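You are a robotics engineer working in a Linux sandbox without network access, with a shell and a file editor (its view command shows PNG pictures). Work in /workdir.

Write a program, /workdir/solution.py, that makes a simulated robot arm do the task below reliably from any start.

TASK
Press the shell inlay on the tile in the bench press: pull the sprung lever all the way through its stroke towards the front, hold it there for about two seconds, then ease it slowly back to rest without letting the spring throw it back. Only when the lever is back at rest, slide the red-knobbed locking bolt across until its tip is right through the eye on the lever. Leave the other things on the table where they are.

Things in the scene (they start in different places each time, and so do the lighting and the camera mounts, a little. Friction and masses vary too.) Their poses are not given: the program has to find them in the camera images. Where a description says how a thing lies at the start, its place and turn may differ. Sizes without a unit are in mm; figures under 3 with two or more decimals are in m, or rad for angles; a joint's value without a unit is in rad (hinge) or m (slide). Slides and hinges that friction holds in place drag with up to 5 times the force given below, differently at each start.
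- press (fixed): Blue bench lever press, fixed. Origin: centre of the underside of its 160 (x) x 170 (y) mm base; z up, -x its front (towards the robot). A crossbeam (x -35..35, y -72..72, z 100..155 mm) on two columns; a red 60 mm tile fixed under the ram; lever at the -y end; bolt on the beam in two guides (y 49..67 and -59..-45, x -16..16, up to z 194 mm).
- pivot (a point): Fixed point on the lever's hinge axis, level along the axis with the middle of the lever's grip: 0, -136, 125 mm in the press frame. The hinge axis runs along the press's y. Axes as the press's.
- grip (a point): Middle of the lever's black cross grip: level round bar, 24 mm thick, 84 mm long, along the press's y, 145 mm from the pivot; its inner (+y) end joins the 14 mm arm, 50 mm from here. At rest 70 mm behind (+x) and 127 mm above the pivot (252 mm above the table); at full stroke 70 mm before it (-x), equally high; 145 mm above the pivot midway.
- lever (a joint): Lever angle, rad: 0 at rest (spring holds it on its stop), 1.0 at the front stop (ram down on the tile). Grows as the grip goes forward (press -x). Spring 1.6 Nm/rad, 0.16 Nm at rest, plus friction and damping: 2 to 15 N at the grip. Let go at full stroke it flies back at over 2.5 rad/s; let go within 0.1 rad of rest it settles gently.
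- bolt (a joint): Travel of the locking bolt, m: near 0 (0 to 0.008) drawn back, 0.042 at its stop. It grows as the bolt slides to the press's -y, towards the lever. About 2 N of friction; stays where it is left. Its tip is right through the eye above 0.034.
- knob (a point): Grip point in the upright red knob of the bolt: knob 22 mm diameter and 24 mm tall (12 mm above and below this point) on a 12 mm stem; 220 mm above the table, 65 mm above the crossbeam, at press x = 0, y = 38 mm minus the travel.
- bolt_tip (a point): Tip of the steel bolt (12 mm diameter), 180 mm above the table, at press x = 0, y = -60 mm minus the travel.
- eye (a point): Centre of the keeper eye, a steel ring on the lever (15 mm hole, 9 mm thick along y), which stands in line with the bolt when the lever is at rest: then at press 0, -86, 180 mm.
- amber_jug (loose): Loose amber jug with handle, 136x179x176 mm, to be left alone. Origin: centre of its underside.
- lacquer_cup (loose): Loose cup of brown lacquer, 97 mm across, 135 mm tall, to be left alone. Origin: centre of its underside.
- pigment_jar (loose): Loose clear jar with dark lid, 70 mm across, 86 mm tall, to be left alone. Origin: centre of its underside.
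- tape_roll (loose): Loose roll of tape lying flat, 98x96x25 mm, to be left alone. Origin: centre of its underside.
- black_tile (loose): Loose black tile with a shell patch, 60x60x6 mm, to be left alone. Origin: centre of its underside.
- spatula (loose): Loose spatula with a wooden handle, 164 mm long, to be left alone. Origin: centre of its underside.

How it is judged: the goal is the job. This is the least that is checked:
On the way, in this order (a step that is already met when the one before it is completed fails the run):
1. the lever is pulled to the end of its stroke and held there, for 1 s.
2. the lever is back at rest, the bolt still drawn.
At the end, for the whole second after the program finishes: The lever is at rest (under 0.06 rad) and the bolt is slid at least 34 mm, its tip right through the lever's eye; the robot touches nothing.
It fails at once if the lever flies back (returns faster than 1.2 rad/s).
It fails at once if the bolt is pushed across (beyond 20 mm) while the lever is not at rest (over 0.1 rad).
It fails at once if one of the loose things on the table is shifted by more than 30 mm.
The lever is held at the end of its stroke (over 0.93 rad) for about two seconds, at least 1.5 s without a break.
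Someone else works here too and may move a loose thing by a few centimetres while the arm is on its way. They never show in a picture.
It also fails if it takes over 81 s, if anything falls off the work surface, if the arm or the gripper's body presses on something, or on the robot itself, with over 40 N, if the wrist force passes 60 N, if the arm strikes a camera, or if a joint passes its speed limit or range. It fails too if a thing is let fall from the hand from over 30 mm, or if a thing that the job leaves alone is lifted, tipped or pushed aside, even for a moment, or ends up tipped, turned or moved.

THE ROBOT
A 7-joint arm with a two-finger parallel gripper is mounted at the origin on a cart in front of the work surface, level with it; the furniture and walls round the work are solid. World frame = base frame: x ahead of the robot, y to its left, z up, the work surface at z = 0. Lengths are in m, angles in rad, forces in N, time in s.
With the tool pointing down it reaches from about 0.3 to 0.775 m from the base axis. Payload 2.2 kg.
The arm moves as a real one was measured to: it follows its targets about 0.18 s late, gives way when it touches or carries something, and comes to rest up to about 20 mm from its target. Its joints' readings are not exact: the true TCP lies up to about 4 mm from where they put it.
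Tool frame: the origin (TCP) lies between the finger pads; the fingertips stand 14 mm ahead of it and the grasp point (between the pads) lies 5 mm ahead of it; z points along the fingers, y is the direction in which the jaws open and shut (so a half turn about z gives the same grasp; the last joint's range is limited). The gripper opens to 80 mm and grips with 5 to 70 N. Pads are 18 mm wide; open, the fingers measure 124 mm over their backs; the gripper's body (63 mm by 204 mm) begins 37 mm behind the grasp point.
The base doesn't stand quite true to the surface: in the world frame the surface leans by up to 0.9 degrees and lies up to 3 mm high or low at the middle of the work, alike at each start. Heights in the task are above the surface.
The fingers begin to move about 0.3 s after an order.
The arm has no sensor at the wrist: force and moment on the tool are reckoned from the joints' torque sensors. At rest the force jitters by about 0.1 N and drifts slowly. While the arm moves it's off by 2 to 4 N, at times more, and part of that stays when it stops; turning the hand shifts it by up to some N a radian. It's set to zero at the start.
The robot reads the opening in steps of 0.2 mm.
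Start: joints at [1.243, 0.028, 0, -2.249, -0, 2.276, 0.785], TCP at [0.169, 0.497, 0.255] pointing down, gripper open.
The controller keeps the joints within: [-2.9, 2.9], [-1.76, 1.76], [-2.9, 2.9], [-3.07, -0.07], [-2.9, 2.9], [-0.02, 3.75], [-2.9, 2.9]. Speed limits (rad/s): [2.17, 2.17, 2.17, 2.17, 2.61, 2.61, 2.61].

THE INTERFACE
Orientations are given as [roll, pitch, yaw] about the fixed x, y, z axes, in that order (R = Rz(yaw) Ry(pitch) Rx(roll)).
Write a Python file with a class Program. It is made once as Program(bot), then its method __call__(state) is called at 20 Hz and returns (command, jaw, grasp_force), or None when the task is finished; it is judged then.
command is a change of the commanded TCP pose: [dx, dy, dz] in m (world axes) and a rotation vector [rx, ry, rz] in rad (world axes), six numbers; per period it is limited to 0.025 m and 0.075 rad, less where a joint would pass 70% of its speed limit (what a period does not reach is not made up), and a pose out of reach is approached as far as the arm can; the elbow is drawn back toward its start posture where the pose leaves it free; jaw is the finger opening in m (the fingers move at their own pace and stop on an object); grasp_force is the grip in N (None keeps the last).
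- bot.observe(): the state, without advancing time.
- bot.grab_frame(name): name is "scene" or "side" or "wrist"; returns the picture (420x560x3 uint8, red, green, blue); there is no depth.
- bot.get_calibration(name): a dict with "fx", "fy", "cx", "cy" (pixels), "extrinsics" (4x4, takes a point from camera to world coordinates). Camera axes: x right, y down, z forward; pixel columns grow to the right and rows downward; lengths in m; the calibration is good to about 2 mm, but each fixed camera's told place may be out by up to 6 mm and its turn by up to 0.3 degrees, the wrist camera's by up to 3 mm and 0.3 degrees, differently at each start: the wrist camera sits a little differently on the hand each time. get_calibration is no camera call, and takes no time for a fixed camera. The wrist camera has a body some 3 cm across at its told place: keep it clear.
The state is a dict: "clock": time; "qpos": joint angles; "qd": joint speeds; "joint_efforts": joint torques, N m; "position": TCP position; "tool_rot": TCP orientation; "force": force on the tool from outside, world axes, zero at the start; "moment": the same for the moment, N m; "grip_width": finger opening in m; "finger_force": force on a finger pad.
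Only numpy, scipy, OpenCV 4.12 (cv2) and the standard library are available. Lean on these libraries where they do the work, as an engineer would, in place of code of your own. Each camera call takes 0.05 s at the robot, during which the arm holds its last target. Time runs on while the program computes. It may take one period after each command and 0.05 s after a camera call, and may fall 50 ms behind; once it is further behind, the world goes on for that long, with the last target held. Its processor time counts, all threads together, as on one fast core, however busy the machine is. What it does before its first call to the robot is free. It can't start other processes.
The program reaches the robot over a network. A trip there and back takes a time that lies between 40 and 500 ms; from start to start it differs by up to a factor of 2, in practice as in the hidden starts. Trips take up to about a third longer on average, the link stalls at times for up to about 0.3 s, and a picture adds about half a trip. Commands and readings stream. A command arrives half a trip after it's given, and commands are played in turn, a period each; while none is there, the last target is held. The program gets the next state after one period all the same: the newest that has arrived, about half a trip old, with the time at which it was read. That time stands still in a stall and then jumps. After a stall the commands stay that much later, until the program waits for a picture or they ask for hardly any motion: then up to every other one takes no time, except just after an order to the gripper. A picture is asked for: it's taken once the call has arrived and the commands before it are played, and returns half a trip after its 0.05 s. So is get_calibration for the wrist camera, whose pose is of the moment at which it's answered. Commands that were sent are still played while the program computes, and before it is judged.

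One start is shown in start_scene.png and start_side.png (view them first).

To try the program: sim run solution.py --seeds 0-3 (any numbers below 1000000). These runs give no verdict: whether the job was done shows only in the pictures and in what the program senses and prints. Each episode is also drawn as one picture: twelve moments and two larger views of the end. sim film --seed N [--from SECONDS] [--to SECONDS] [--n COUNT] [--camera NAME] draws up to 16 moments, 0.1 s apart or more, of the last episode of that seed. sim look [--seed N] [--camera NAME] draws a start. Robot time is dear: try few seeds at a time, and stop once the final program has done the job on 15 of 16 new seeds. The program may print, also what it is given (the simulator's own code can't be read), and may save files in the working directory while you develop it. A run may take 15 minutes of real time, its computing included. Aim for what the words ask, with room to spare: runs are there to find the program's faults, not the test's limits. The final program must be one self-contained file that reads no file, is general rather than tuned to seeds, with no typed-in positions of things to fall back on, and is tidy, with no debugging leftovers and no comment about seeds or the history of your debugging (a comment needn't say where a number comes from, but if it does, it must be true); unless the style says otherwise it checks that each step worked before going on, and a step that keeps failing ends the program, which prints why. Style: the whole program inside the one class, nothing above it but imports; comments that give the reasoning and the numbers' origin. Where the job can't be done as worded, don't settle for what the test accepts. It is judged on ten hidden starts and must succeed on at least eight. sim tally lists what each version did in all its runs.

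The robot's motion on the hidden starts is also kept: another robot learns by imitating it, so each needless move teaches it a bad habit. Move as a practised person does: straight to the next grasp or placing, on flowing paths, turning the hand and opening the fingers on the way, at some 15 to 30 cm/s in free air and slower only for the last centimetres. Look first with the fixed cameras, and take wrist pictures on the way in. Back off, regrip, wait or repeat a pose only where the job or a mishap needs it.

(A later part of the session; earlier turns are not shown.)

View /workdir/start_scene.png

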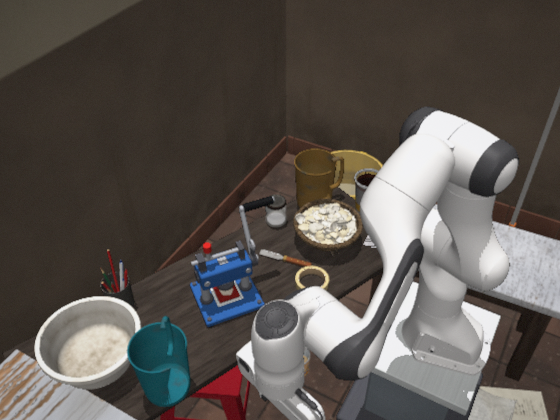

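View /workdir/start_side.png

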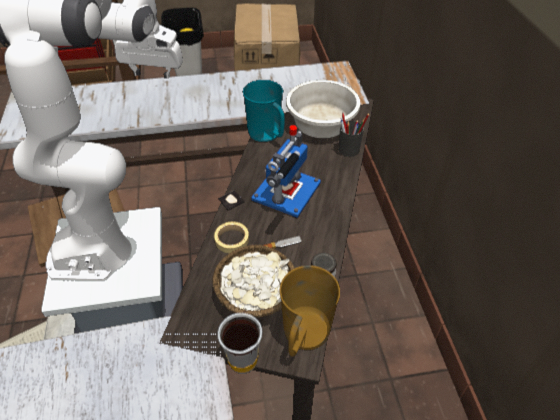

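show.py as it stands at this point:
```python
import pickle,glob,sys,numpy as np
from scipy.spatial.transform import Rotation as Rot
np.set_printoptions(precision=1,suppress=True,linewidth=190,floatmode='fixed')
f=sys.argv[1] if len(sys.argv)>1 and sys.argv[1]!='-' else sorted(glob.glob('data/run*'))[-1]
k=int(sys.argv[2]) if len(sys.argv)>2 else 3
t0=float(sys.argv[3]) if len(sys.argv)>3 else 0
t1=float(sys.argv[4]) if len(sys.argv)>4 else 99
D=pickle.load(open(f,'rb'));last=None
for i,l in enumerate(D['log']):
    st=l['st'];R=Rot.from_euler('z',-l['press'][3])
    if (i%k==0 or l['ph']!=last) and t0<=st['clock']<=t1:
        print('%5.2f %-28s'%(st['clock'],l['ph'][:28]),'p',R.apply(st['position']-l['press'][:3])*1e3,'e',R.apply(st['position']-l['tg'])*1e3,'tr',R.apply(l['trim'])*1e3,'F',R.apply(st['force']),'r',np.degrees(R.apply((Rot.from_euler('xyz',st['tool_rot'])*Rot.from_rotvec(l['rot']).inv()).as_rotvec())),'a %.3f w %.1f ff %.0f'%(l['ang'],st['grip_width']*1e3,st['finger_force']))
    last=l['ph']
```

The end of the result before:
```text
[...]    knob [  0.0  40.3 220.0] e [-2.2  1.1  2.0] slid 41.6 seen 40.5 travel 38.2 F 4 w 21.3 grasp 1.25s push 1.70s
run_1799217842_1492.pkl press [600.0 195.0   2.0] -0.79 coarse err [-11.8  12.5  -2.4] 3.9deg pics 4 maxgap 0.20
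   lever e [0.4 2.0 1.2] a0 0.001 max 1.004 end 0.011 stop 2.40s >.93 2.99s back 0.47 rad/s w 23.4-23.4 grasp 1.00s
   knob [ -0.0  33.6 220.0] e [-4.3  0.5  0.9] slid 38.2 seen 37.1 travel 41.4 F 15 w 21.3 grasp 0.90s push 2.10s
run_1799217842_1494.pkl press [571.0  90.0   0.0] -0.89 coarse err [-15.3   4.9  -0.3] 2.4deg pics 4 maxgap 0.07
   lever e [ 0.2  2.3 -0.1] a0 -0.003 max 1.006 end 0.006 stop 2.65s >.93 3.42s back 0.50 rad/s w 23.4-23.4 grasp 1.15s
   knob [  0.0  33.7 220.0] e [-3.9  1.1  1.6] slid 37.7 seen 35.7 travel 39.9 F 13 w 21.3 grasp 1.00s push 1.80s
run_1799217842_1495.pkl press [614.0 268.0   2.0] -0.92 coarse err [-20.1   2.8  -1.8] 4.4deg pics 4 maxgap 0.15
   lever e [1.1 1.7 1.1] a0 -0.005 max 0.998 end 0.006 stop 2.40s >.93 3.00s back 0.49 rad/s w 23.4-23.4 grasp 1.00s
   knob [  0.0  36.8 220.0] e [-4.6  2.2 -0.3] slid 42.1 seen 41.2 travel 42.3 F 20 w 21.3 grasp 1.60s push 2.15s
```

```bash
cd /workdir; python3 show.py data/run_1799217841_1493.pkl 3 5.0 | cut -c1-190; sim film --seed 3 --from 5.5 --to 22 --n 16 --camera side
```

View /workdir/pics/film_15_3.png

```text
 5.10 take_lever/move              p [ 13.0  18.1 358.0] e [-23.2  34.5   5.9] tr [0.0 0.0 4.0] F [-2.8 -1.9 -0.8] r [ 0.5 -5.8 -0.0] a 0.447 w 56.1 ff 0
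 5.25 take_lever/move              p [ 13.3  16.0 359.4] e [-39.5  64.2  18.5] tr [0.0 0.0 4.0] F [-3.1  0.6 -1.7] r [  0.4 -10.0   0.8] a 0.446 w 56.1 ff 0
 5.41 take_lever/move              p [ 19.7  -0.3 358.2] e [-48.3  80.6  32.4] tr [0.0 0.0 4.0] F [-1.1  0.6 -1.0] r [  0.1 -12.5   1.3] a 0.419 w 56.1 ff 0
 5.56 take_lever/move              p [ 34.1 -30.5 350.9] e [-44.1  78.4  43.9] tr [0.0 0.0 4.0] F [ 0.3  1.6 -1.0] r [ -0.1 -12.9   1.4] a 0.353 w 56.1 ff 0
 5.71 take_lever/move              p [ 51.3 -66.4 338.3] e [-29.3  60.8  52.2] tr [0.0 0.0 4.0] F [ 1.7  1.3 -0.5] r [ -0.2 -11.6   1.0] a 0.267 w 56.1 ff 0
 5.85 take_lever/move              p [ 65.0 -97.6 322.2] e [-12.1  36.9  53.5] tr [0.0 0.0 4.0] F [ 1.3 -0.8 -1.4] r [-0.3 -9.6  0.6] a 0.184 w 56.1 ff 0
 6.00 take_lever/move              p [  74.0 -122.4  301.2] e [ 0.6 13.5 42.1] tr [0.0 0.0 4.0] F [ 0.6  0.1 -1.8] r [-0.5 -6.8  0.1] a 0.105 w 56.1 ff 0
 6.15 take_lever/move              p [  76.1 -135.9  278.9] e [ 4.2  0.1 23.1] tr [0.0 0.0 4.0] F [ 0.2  0.5 -0.4] r [-0.8 -4.2 -0.4] a 0.043 w 56.1 ff 0
 6.29 take_lever/grasp             p [  73.9 -138.9  263.0] e [ 2.2 -2.9  7.4] tr [0.0 0.0 4.0] F [ 2.2 -0.9  0.1] r [-1.0 -2.2 -0.5] a 0.010 w 56.1 ff 0
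 6.46 take_lever/grasp             p [  71.1 -136.5  254.9] e [-0.7 -0.5 -0.7] tr [0.0 0.0 4.0] F [ 1.2 -0.5  0.2] r [-0.8 -1.1 -0.3] a 0.001 w 56.1 ff 0
 6.59 take_lever/grasp             p [  70.1 -134.8  253.9] e [-1.7  1.2 -1.6] tr [ 0.2 -0.0  4.3] F [ 1.0 -0.5  0.6] r [-0.5 -0.8 -0.2] a 0.004 w 56.1 ff 0
 6.74 take_lever/grasp             p [  69.8 -134.3  253.5] e [-1.9  1.7 -2.1] tr [ 0.5 -0.0  5.0] F [ 0.7 -0.6  1.1] r [-0.1 -0.7 -0.2] a 0.004 w 56.1 ff 0
 6.89 take_lever/grasp             p [  69.7 -134.1  253.2] e [-2.0  1.9 -2.4] tr [ 0.9 -0.0  5.8] F [ 0.5 -0.7  0.7] r [ 0.3 -0.5 -0.2] a 0.004 w 56.1 ff 0
 7.06 take_lever/grasp             p [  69.8 -133.5  253.3] e [-1.9  2.5 -2.3] tr [1.3 0.0 6.6] F [ 0.4 -1.4  0.7] r [ 0.7 -0.4 -0.2] a 0.004 w 47.4 ff 0
 7.20 take_lever/grasp             p [  70.3 -133.1  253.8] e [-1.5  2.9 -1.8] tr [ 1.5 -0.0  7.1] F [ 0.4 -1.3  0.3] r [ 1.0 -0.4 -0.1] a 0.003 w 33.6 ff 0
 7.32 work_lever/push              p [  70.7 -133.1  254.2] e [-0.4  2.9 -1.8] tr [ 1.5 -0.0  7.1] F [ 0.9 -0.9 -2.4] r [ 1.1 -0.1 -0.0] a 0.002 w 23.4 ff 50
 7.50 work_lever/push              p [  70.7 -133.1  254.1] e [ 5.8  2.9 -5.0] tr [ 1.5 -0.0  7.1] F [ 1.0 -0.8 -2.5] r [1.1 2.3 0.0] a 0.001 w 23.4 ff 50
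 7.66 work_lever/push              p [  70.7 -133.0  254.1] e [ 18.5   3.0 -10.4] tr [ 1.5 -0.0  7.1] F [ 1.2 -0.7 -2.6] r [1.1 7.1 0.1] a 0.001 w 23.4 ff 50
 7.81 work_lever/push              p [  70.8 -133.0  254.2] e [ 34.7   3.0 -15.5] tr [ 1.5 -0.0  7.1] F [ 0.3 -1.0 -3.6] r [ 1.0 12.9  0.2] a 0.001 w 23.4 ff 50
 7.96 work_lever/push              p [  70.5 -132.9  254.5] e [ 51.0   3.1 -18.3] tr [ 1.5 -0.0  7.1] F [-0.4 -1.6 -1.6] r [ 0.7 17.6  0.3] a 0.003 w 23.4 ff 50
 8.09 work_lever/push              p [  64.7 -132.9  257.4] e [ 62.1   3.1 -16.8] tr [ 1.5 -0.0  7.1] F [-0.8 -2.1 -3.6] r [ 0.7 20.6  0.4] a 0.047 w 23.4 ff 50
 8.26 work_lever/push              p [  51.0 -133.0  262.9] e [ 65.2   3.0 -10.7] tr [ 1.5 -0.0  7.1] F [ 0.9 -3.1 -6.7] r [ 0.5 20.7  0.6] a 0.148 w 23.4 ff 50
 8.40 work_lever/push              p [  36.8 -133.1  266.9] e [67.8  2.9 -4.2] tr [ 1.5 -0.0  7.1] F [ 3.5 -3.7 -7.1] r [ 0.3 20.8  0.8] a 0.248 w 23.4 ff 50
 8.54 work_lever/push              p [  22.2 -133.0  269.5] e [69.6  3.0  2.7] tr [ 1.5 -0.0  7.1] F [ 3.7 -2.2 -7.6] r [ 0.2 20.8  0.9] a 0.349 w 23.4 ff 50
 8.70 work_lever/push              p [   5.8 -132.9  270.7] e [67.9  3.1  9.5] tr [ 1.5 -0.0  7.1] F [ 4.8 -0.8 -5.1] r [ 0.0 19.6  0.9] a 0.462 w 23.4 ff 50
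 8.86 work_lever/push              p [ -10.6 -132.7  270.0] e [61.5  3.3 13.7] tr [ 1.5 -0.0  7.1] F [ 5.7 -0.5 -4.5] r [-0.2 16.9  0.9] a 0.574 w 23.4 ff 50
 9.01 work_lever/push              p [ -26.3 -132.4  267.7] e [51.2  3.6 14.3] tr [ 1.5 -0.0  7.1] F [ 8.9 -1.2 -3.7] r [-0.3 12.9  0.8] a 0.684 w 23.4 ff 50
 9.15 work_lever/push              p [ -40.5 -132.3  264.0] e [39.7  3.7 12.3] tr [ 1.5 -0.0  7.1] F [ 9.1 -2.3 -3.2] r [-0.2  8.6  0.9] a 0.785 w 23.4 ff 50
 9.30 work_lever/push              p [ -51.8 -132.3  260.0] e [31.0  3.7  9.9] tr [ 1.5 -0.0  7.1] F [10.3 -1.1 -3.5] r [0.1 5.5 1.0] a 0.868 w 23.4 ff 50
 9.45 work_lever/push              p [ -57.9 -132.4  257.3] e [27.4  3.6  9.0] tr [ 1.5 -0.0  7.1] F [11.8 -1.0 -4.8] r [0.4 4.3 1.2] a 0.915 w 23.4 ff 50
 9.60 work_lever/push              p [ -60.6 -132.4  256.1] e [27.3  3.6  9.3] tr [ 1.5 -0.0  7.1] F [12.1 -0.8 -3.7] r [0.5 3.6 1.2] a 0.935 w 23.4 ff 50
 9.74 work_lever/push              p [ -62.9 -132.4  255.0] e [27.7  3.6  9.6] tr [ 1.5 -0.0  7.1] F [12.7 -1.0 -3.3] r [0.4 2.7 1.2] a 0.953 w 23.4 ff 50
 9.90 work_lever/push              p [ -65.5 -132.4  253.7] e [27.7  3.6  9.7] tr [ 1.5 -0.0  7.1] F [13.0 -0.7 -3.3] r [0.5 1.6 1.1] a 0.973 w 23.4 ff 50
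10.06 work_lever/push              p [ -67.4 -132.5  252.7] e [28.5  3.5 10.1] tr [ 1.5 -0.0  7.1] F [15.0  0.1 -3.8] r [0.5 1.1 1.1] a 0.988 w 23.4 ff 50
10.21 work_lever/push              p [ -68.0 -132.5  252.3] e [30.5  3.5 11.2] tr [ 1.5 -0.0  7.1] F [16.3 -0.1 -4.0] r [0.6 1.0 1.2] a 0.993 w 23.4 ff 50
10.36 work_lever/push              p [ -68.7 -132.5  251.9] e [32.4  3.5 12.3] tr [ 1.5 -0.0  7.1] F [17.9 -0.5 -4.6] r [0.6 0.9 1.2] a 0.999 w 23.4 ff 50
10.50 work_lever/push              p [ -69.2 -132.5  251.6] e [34.5  3.5 13.4] tr [ 1.5 -0.0  7.1] F [19.2 -0.3 -4.8] r [0.7 0.7 1.2] a 1.003 w 23.4 ff 50
10.65 work_lever/wait              p [ -69.5 -132.5  251.5] e [36.0  3.5 14.2] tr [ 1.5 -0.0  7.1] F [20.7 -0.1 -5.2] r [0.8 0.6 1.2] a 1.005 w 23.4 ff 50
10.80 work_lever/wait              p [ -69.7 -132.5  251.4] e [35.8  3.5 14.1] tr [ 1.5 -0.0  7.1] F [22.7 -0.0 -5.0] r [0.8 0.5 1.2] a 1.007 w 23.4 ff 50
10.96 work_lever/wait              p [ -70.0 -132.5  251.2] e [35.5  3.5 13.9] tr [ 1.5 -0.0  7.1] F [24.3  0.2 -5.0] r [0.8 0.4 1.2] a 1.009 w 23.4 ff 50
11.10 work_lever/wait              p [ -70.1 -132.5  251.2] e [35.5  3.5 13.9] tr [ 1.5 -0.0  7.1] F [24.7  0.2 -5.0] r [0.9 0.4 1.2] a 1.010 w 23.4 ff 50
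11.26 work_lever/wait              p [ -70.1 -132.5  251.2] e [35.5  3.5 13.9] tr [ 1.5 -0.0  7.1] F [24.8  0.3 -5.1] r [0.8 0.3 1.2] a 1.010 w 23.4 ff 50
11.40 work_lever/wait              p [ -70.1 -132.5  251.2] e [35.5  3.5 13.9] tr [ 1.5 -0.0  7.1] F [24.7  0.3 -5.1] r [0.8 0.3 1.2] a 1.010 w 23.4 ff 50
11.55 work_lever/wait              p [ -70.1 -132.5  251.2] e [35.4  3.5 13.9] tr [ 1.5 -0.0  7.1] F [24.7  0.2 -5.2] r [0.8 0.3 1.2] a 1.010 w 23.4 ff 50
11.70 work_lever/wait              p [ -70.1 -132.5  251.2] e [35.4  3.5 13.9] tr [ 1.5 -0.0  7.1] F [24.6  0.2 -5.2] r [0.8 0.3 1.3] a 1.010 w 23.4 ff 50
11.75 work_lever/ease_back         p [ -70.1 -132.5  251.2] e [35.3  3.5 13.8] tr [ 1.5 -0.0  7.1] F [24.6  0.2 -5.2] r [0.8 0.3 1.3] a 1.010 w 23.4 ff 50
11.85 work_lever/ease_back         p [ -70.1 -132.5  251.2] e [34.5  3.5 13.4] tr [ 1.5 -0.0  7.1] F [24.6  0.3 -5.3] r [0.8 0.3 1.3] a 1.010 w 23.4 ff 50
11.99 work_lever/ease_back         p [ -70.1 -132.5  251.2] e [31.8  3.5 11.9] tr [ 1.5 -0.0  7.1] F [24.6  0.3 -5.2] r [0.8 0.3 1.3] a 1.010 w 23.4 ff 50
12.16 work_lever/ease_back         p [ -70.1 -132.5  251.2] e [27.5  3.5  9.6] tr [ 1.5 -0.0  7.1] F [24.4  0.4 -5.4] r [0.8 0.2 1.3] a 1.010 w 23.4 ff 50
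12.28 work_lever/ease_back         p [ -70.1 -132.5  251.2] e [21.8  3.5  6.5] tr [ 1.5 -0.0  7.1] F [24.1  0.6 -5.4] r [0.8 0.2 1.3] a 1.010 w 23.4 ff 50
12.46 work_lever/ease_back         p [ -70.1 -132.5  251.2] e [14.9  3.5  2.5] tr [ 1.5 -0.0  7.1] F [23.5  1.1 -5.6] r [ 0.8 -0.4  1.3] a 1.010 w 23.4 ff 50
12.60 work_lever/ease_back         p [ -70.0 -132.5  251.2] e [ 7.0  3.5 -2.4] tr [ 1.5 -0.0  7.1] F [23.4  2.0 -6.7] r [ 0.8 -3.6  1.2] a 1.009 w 23.4 ff 50
12.75 work_lever/ease_back         p [ -69.8 -132.5  251.4] e [-2.0  3.5 -7.1] tr [ 1.5 -0.0  7.1] F [ 23.4   3.2 -10.9] r [ 1.0 -7.2  1.1] a 1.007 w 23.4 ff 50
12.91 work_lever/ease_back         p [ -68.9 -132.6  251.9] e [-11.5   3.4 -11.3] tr [ 1.5 -0.0  7.1] F [ 19.1   4.5 -12.9] r [  1.3 -10.4   1.0] a 1.000 w 23.4 ff 50
13.04 work_lever/ease_back         p [ -64.4 -132.5  254.4] e [-18.2   3.5 -12.9] tr [ 1.5 -0.0  7.1] F [ 17.8   5.0 -14.8] r [  1.4 -12.4   0.9] a 0.965 w 23.4 ff 50
13.21 work_lever/ease_back         p [ -55.8 -132.5  258.4] e [-21.7   3.5 -12.1] tr [ 1.5 -0.0  7.1] F [ 15.5   5.0 -13.7] r [  1.2 -13.3   0.8] a 0.899 w 23.4 ff 50
13.34 work_lever/ease_back         p [ -48.2 -132.5  261.5] e [-26.6   3.5 -11.3] tr [ 1.5 -0.0  7.1] F [ 13.4   4.6 -14.2] r [  1.1 -14.6   0.8] a 0.842 w 23.4 ff 50
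13.49 work_lever/ease_back         p [ -38.8 -132.7  264.6] e [-29.9   3.3  -9.4] tr [ 1.5 -0.0  7.1] F [ 12.6   5.0 -12.8] r [  0.9 -15.4   0.7] a 0.774 w 23.4 ff 50
13.65 work_lever/ease_back         p [ -28.1 -132.8  267.3] e [-31.8   3.2  -6.8] tr [ 1.5 -0.0  7.1] F [ 11.3   6.1 -12.1] r [  0.7 -15.6   0.6] a 0.698 w 23.4 ff 50
13.81 work_lever/ease_back         p [ -16.8 -132.9  269.3] e [-32.8   3.1  -4.0] tr [ 1.5 -0.0  7.1] F [ 8.5  4.4 -9.8] r [  0.5 -15.4   0.5] a 0.618 w 23.4 ff 50
13.96 work_lever/ease_back         p [  -5.8 -133.1  270.4] e [-33.3   2.9  -1.1] tr [ 1.5 -0.0  7.1] F [ 7.5  3.9 -8.9] r [  0.3 -15.2   0.4] a 0.542 w 23.4 ff 50
14.11 work_lever/ease_back         p [   5.3 -133.1  270.7] e [-33.0   2.9   1.6] tr [ 1.5 -0.0  7.1] F [ 5.7  3.5 -9.1] r [  0.2 -14.8   0.4] a 0.466 w 23.4 ff 50
14.25 work_lever/ease_back         p [  15.6 -133.2  270.2] e [-32.4   2.8   4.1] tr [ 1.5 -0.0  7.1] F [ 4.9  2.7 -8.5] r [ -0.0 -14.3   0.3] a 0.395 w 23.4 ff 50
14.39 work_lever/ease_back         p [  25.5 -133.2  269.0] e [-30.9   2.8   6.0] tr [ 1.5 -0.0  7.1] F [ 5.5  1.2 -7.8] r [ -0.2 -13.5   0.3] a 0.327 w 23.4 ff 50
14.53 work_lever/ease_back         p [  34.9 -133.2  267.2] e [-28.5   2.8   7.4] tr [ 1.5 -0.0  7.1] F [ 2.5  1.6 -6.9] r [ -0.3 -12.5   0.2] a 0.261 w 23.4 ff 50
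14.70 work_lever/ease_back         p [  45.1 -133.2  264.6] e [-23.8   2.8   7.5] tr [ 1.5 -0.0  7.1] F [ 0.3  1.7 -6.9] r [ -0.4 -10.6   0.1] a 0.190 w 23.4 ff 50
14.85 work_lever/ease_back         p [  53.2 -133.2  261.9] e [-19.5   2.8   6.9] tr [ 1.5 -0.0  7.1] F [ 1.5  0.5 -5.4] r [-0.4 -8.4  0.1] a 0.132 w 23.4 ff 50
15.00 work_lever/ease_back         p [  60.1 -133.1  259.2] e [-14.7   2.9   5.4] tr [ 1.5 -0.0  7.1] F [ 0.4  0.4 -5.5] r [-0.5 -5.6 -0.0] a 0.081 w 23.4 ff 50
15.14 work_lever/release/wait      p [  65.5 -133.0  256.9] e [-9.8  3.0  3.2] tr [ 1.5 -0.0  7.1] F [ 0.7 -0.1 -4.5] r [-0.6 -3.4 -0.1] a 0.041 w 23.4 ff 50
15.31 work_lever/release/wait      p [  70.1 -132.9  254.6] e [-5.1  3.1  1.0] tr [ 1.5 -0.0  7.1] F [-0.8  0.3 -2.6] r [-0.7 -1.7 -0.1] a 0.006 w 23.4 ff 50
15.46 work_lever/release/wait      p [  71.8 -132.9  253.8] e [-3.5  3.1  0.2] tr [ 1.5 -0.0  7.1] F [-0.3 -0.4 -3.1] r [-0.8 -1.1 -0.0] a -0.007 w 23.4 ff 50
15.61 work_lever/release/wait      p [  72.2 -132.9  253.6] e [-3.0  3.1 -0.1] tr [ 1.5 -0.0  7.1] F [-0.6 -0.4 -3.3] r [-0.7 -0.9 -0.0] a -0.010 w 23.4 ff 50
15.75 work_lever/release/wait      p [  72.4 -133.0  253.6] e [-2.8  3.0  0.0] tr [ 1.5 -0.0  7.1] F [ 0.1 -1.0 -2.3] r [-0.7 -0.8 -0.1] a -0.011 w 26.1 ff 0
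15.80 lock_bolt/move               p [  72.8 -133.6  254.0] e [-2.9  2.4 -0.6] tr [ 1.5 -0.0  7.1] F [ 0.3 -1.3 -1.5] r [-0.7 -0.8 -0.1] a -0.012 w 30.4 ff 0
15.91 lock_bolt/move               p [  73.6 -135.0  255.1] e [-4.9 -0.5 -7.0] tr [ 1.5 -0.0  7.1] F [ 0.5 -1.3 -2.0] r [-0.6  0.1 -0.3] a -0.013 w 40.6 ff 0
16.05 lock_bolt/move               p [  74.2 -135.9  255.8] e [ -3.8 -16.7 -23.2] tr [ 1.5 -0.0  7.1] F [ 0.8 -1.3 -2.1] r [-0.6  2.6 -0.4] a -0.014 w 53.8 ff 0
16.21 lock_bolt/move               p [  74.3 -135.6  256.1] e [  6.4 -44.5 -33.8] tr [ 1.5 -0.0  7.1] F [ 0.6 -1.7 -2.4] r [-0.5  6.0 -0.4] a -0.014 w 55.8 ff 0
16.36 lock_bolt/move               p [  77.4 -132.9  261.1] e [ 24.6 -74.3 -32.4] tr [ 1.5 -0.0  7.1] F [ 0.8 -3.2 -3.1] r [-0.2  9.1 -0.2] a -0.016 w 56.1 ff 0
16.50 lock_bolt/move               p [  79.4 -122.8  272.9] e [ 42.8 -96.1 -17.4] tr [ 1.5 -0.0  7.1] F [ 0.8 -3.7 -2.9] r [ 0.5 11.6  0.4] a 0.009 w 56.1 ff 0
16.65 lock_bolt/move               p [ 76.4 -96.5 288.7] e [ 54.7 -97.9   7.6] tr [ 1.5 -0.0  7.1] F [ 0.0 -3.9 -2.5] r [ 1.0 12.3  0.5] a 0.065 w 56.1 ff 0
16.80 lock_bolt/move               p [ 65.2 -57.9 297.5] e [ 55.1 -80.2  30.7] tr [ 1.5 -0.0  7.1] F [ 0.6 -3.7 -2.8] r [ 1.4 11.5  0.6] a 0.141 w 56.1 ff 0
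16.95 lock_bolt/move               p [ 48.2 -20.7 296.1] e [ 44.9 -55.2  45.8] tr [ 1.5 -0.0  7.1] F [-0.4 -1.1 -1.2] r [ 1.2 10.0  0.8] a 0.228 w 56.1 ff 0
17.10 lock_bolt/move               p [ 31.2   9.2 286.9] e [ 30.5 -29.9  50.5] tr [ 1.5 -0.0  7.1] F [ 1.4 -0.5 -0.2] r [1.0 8.1 0.9] a 0.313 w 56.1 ff 0
17.25 lock_bolt/move               p [ 17.8  30.1 272.3] e [ 17.7 -10.0  44.3] tr [ 1.5 -0.0  7.1] F [ 1.3  0.6 -0.6] r [0.9 6.1 0.9] a 0.384 w 56.1 ff 0
17.40 lock_bolt/move               p [  9.1  41.9 254.9] e [ 9.1  1.6 30.3] tr [ 1.5 -0.0  7.1] F [-1.4 -0.4  0.4] r [0.8 4.2 0.9] a 0.434 w 56.1 ff 0
17.53 lock_bolt/move               p [  4.7  45.5 241.6] e [ 4.7  5.3 17.6] tr [ 1.5 -0.0  7.1] F [-0.0 -0.4 -1.9] r [0.8 2.8 0.9] a 0.464 w 56.1 ff 0
17.61 lock_bolt/grasp              p [  3.4  45.9 236.0] e [ 3.4  5.6 12.0] tr [ 1.5 -0.0  7.1] F [ 0.7 -0.2 -1.0] r [0.8 2.3 0.9] a 0.474 w 56.1 ff 0
17.71 lock_bolt/grasp              p [  2.6  45.4 230.9] e [2.6 5.2 6.9] tr [ 1.5 -0.0  7.1] F [ 0.4  0.1 -0.5] r [0.8 1.8 0.9] a 0.480 w 56.1 ff 0
17.86 lock_bolt/grasp              p [  2.5  44.4 227.2] e [2.5 4.2 3.2] tr [ 1.5 -0.4  7.1] F [ 0.6  0.7 -0.7] r [0.9 1.4 0.8] a 0.479 w 56.1 ff 0
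18.00 lock_bolt/grasp              p [  2.8  44.1 226.6] e [2.8 3.8 2.6] tr [ 1.5 -1.6  7.1] F [ 0.6  0.9 -0.3] r [0.8 1.3 0.8] a 0.476 w 56.1 ff 0
18.15 lock_bolt/grasp              p [  2.9  44.0 226.6] e [2.9 3.8 2.6] tr [ 1.5 -2.7  7.1] F [ 0.8  0.7 -0.2] r [0.8 1.2 0.8] a 0.475 w 56.1 ff 0
18.31 lock_bolt/grasp              p [  3.1  43.8 226.5] e [3.1 3.5 2.5] tr [ 1.5 -3.8  7.1] F [ 1.1  0.8 -0.3] r [0.7 1.2 0.8] a 0.473 w 56.1 ff 0
18.45 lock_bolt/grasp              p [  3.6  43.1 226.4] e [3.6 2.8 2.4] tr [ 1.5 -4.7  7.1] F [ 1.5  0.6 -0.7] r [0.6 1.1 0.7] a 0.467 w 55.8 ff 0
18.60 lock_bolt/grasp              p [  4.1  42.0 226.0] e [4.1 1.8 2.0] tr [ 1.5 -5.4  7.1] F [ 1.5  0.8 -0.9] r [0.6 1.1 0.6] a 0.462 w 44.3 ff 0
18.76 lock_bolt/grasp              p [  1.1  41.5 226.0] e [1.1 1.3 2.0] tr [ 1.5 -5.5  7.1] F [-2.5 -1.9 -1.9] r [0.4 1.3 0.7] a 0.494 w 28.8 ff 2
18.86 lock_bolt/push               p [ -2.2  41.3 226.0] e [-2.2  1.8  2.0] tr [ 1.5 -5.5  7.1] F [-0.4  2.7 -3.1] r [0.3 1.2 1.0] a 0.527 w 21.6 ff 50
18.90 lock_bolt/push               p [ -2.2  41.4 226.0] e [-2.2  3.3  2.0] tr [ 1.5 -5.5  7.1] F [ 0.3  1.5 -3.8] r [0.3 1.2 1.0] a 0.528 w 21.6 ff 50
19.05 lock_bolt/push               p [ -2.2  41.3 226.0] e [-2.2 11.6  2.0] tr [ 1.5 -5.5  7.1] F [-0.6  1.7 -1.7] r [0.3 1.1 1.0] a 0.527 w 21.6 ff 49
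19.20 lock_bolt/push               p [ -2.2  41.3 226.0] e [-2.2 20.6  2.0] tr [ 1.5 -5.5  7.1] F [-0.8  1.8 -1.5] r [0.3 1.1 1.0] a 0.527 w 21.6 ff 49
19.36 lock_bolt/push               p [ -2.1  41.1 226.0] e [-2.1 29.3  2.0] tr [ 1.5 -5.5  7.1] F [-1.3  3.4 -1.2] r [0.2 1.1 1.0] a 0.527 w 21.6 ff 49
19.50 lock_bolt/push               p [ -2.0  37.6 226.0] e [-2.0 34.7  2.0] tr [ 1.5 -5.5  7.1] F [-1.5  3.9 -2.0] r [0.2 1.0 0.7] a 0.525 w 21.3 ff 49
19.66 lock_bolt/push               p [ -1.8  30.0 225.9] e [-1.8 33.0  1.9] tr [ 1.5 -5.5  7.1] F [-1.0  3.5 -1.6] r [0.0 0.8 0.4] a 0.523 w 21.3 ff 49
19.81 lock_bolt/push               p [ -1.5  21.5 225.9] e [-1.5 27.8  1.9] tr [ 1.5 -5.5  7.1] F [-1.4  4.5 -1.7] r [-0.2  0.7  0.4] a 0.519 w 21.3 ff 49
19.94 lock_bolt/push               p [ -1.2  13.4 225.9] e [-1.2 22.7  1.9] tr [ 1.5 -5.5  7.1] F [-1.5  5.3 -0.4] r [-0.3  0.6  0.4] a 0.516 w 21.3 ff 49
20.11 lock_bolt/push               p [ -0.9   5.1 225.8] e [-0.9 17.3  1.8] tr [ 1.5 -5.5  7.1] F [-1.7  4.3 -1.6] r [-0.4  0.6  0.4] a 0.513 w 21.3 ff 49
20.26 lock_bolt/push               p [ -0.7   0.8 225.8] e [-0.7 16.0  1.8] tr [ 1.5 -5.5  7.1] F [-1.5  3.1 -1.1] r [-0.4  0.6  0.4] a 0.512 w 21.3 ff 49
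20.39 lock_bolt/push               p [ -0.7  -0.2 225.8] e [-0.7 18.1  1.8] tr [ 1.5 -5.5  7.1] F [-1.6  5.2 -1.9] r [-0.3  0.5  0.5] a 0.512 w 21.3 ff 49
20.55 lock_bolt/move               p [ -0.8  -0.3 225.8] e [-0.8 17.5  1.8] tr [ 1.5 -5.5  7.1] F [-1.3  6.7 -1.9] r [-0.2  0.4  0.5] a 0.512 w 21.3 ff 49
20.69 lock_bolt/move               p [ -0.8  -0.3 225.8] e [-0.8  3.1  1.8] tr [ 1.5 -5.5  7.1] F [-1.1  8.2 -1.9] r [-0.0  0.3  0.5] a 0.512 w 21.3 ff 49
20.86 lock_bolt/release/wait       p [ -0.8  -0.4 225.8] e [-0.8  0.9  1.8] tr [ 1.5 -5.5  7.1] F [-0.8  9.7 -2.2] r [0.2 0.3 0.5] a 0.512 w 21.3 ff 49
21.00 lock_bolt/release/wait       p [ -0.8  -0.3 225.8] e [-0.8  1.0  1.8] tr [ 1.5 -5.5  7.1] F [ 0.0  7.8 -2.2] r [0.2 0.2 0.5] a 0.513 w 21.3 ff 49
21.15 lock_bolt/release/wait       p [ -0.7  -0.4 226.0] e [-0.7  0.9  2.0] tr [ 1.5 -5.5  7.1] F [-0.6  0.7 -0.9] r [0.2 0.2 0.5] a 0.511 w 24.3 ff 0
21.25 lock_bolt/move               p [  0.4  -2.1 226.0] e [ 0.4 -0.7  0.1] tr [ 1.5 -5.5  7.1] F [-0.7 -0.2 -0.8] r [0.2 0.2 0.3] a 0.500 w 33.1 ff 0
21.30 lock_bolt/move               p [  0.9  -2.7 226.0] e [ 0.9 -1.4 -4.9] tr [ 1.5 -5.5  7.1] F [-0.8 -0.3 -0.4] r [0.2 0.2 0.2] a 0.495 w 37.9 ff 0
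21.44 lock_bolt/move               p [  1.3  -3.5 226.0] e [  1.3  -2.1 -27.9] tr [ 1.5 -5.5  7.1] F [-0.4 -0.2 -0.8] r [0.2 0.2 0.1] a 0.490 w 52.0 ff 0
21.60 lock_bolt/move               p [  1.4  -3.4 226.1] e [  1.4  -2.1 -48.2] tr [ 1.5 -5.5  7.1] F [-0.5 -0.2 -1.0] r [0.2 0.1 0.1] a 0.490 w 55.8 ff 0
21.75 lock_bolt/move               p [  1.8  -3.2 232.2] e [  1.8  -1.8 -51.0] tr [ 1.5 -5.5  7.1] F [-0.2 -0.7 -2.5] r [ 0.3 -0.1  0.1] a 0.486 w 56.1 ff 0
21.91 lock_bolt/wrist_picture/wait p [  1.8  -3.2 253.8] e [  1.8  -1.9 -30.2] tr [ 1.5 -5.5  7.1] F [ 0.8 -0.6 -2.2] r [ 0.4 -0.3  0.1] a 0.489 w 56.1 ff 0
22.04 lock_bolt/wrist_picture/wait p [  1.4  -3.5 274.6] e [ 1.4 -2.2 -9.4] tr [ 1.5 -5.5  7.1] F [ 1.3 -0.1 -2.3] r [ 0.5 -0.5  0.1] a 0.494 w 56.1 ff 0
22.20 lock_bolt/wrist_picture/wait p [  0.6  -4.1 286.7] e [ 0.6 -2.7  2.7] tr [ 1.5 -5.5  7.1] F [ 0.9 -1.2 -2.5] r [ 0.6 -0.7  0.2] a 0.499 w 56.1 ff 0
22.26                              p [  0.5  -4.2 287.3] e [ 0.5 -2.8  3.3] tr [ 1.5 -5.5  7.1] F [ 0.9 -1.2 -2.7] r [ 0.6 -0.7  0.1] a 0.500 w 56.1 ff 0
picture: /workdir/pics/part_1_3.png
```

```text
The path /workdir/pics/film_15_3.png does not exist. Please provide a valid path.
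```

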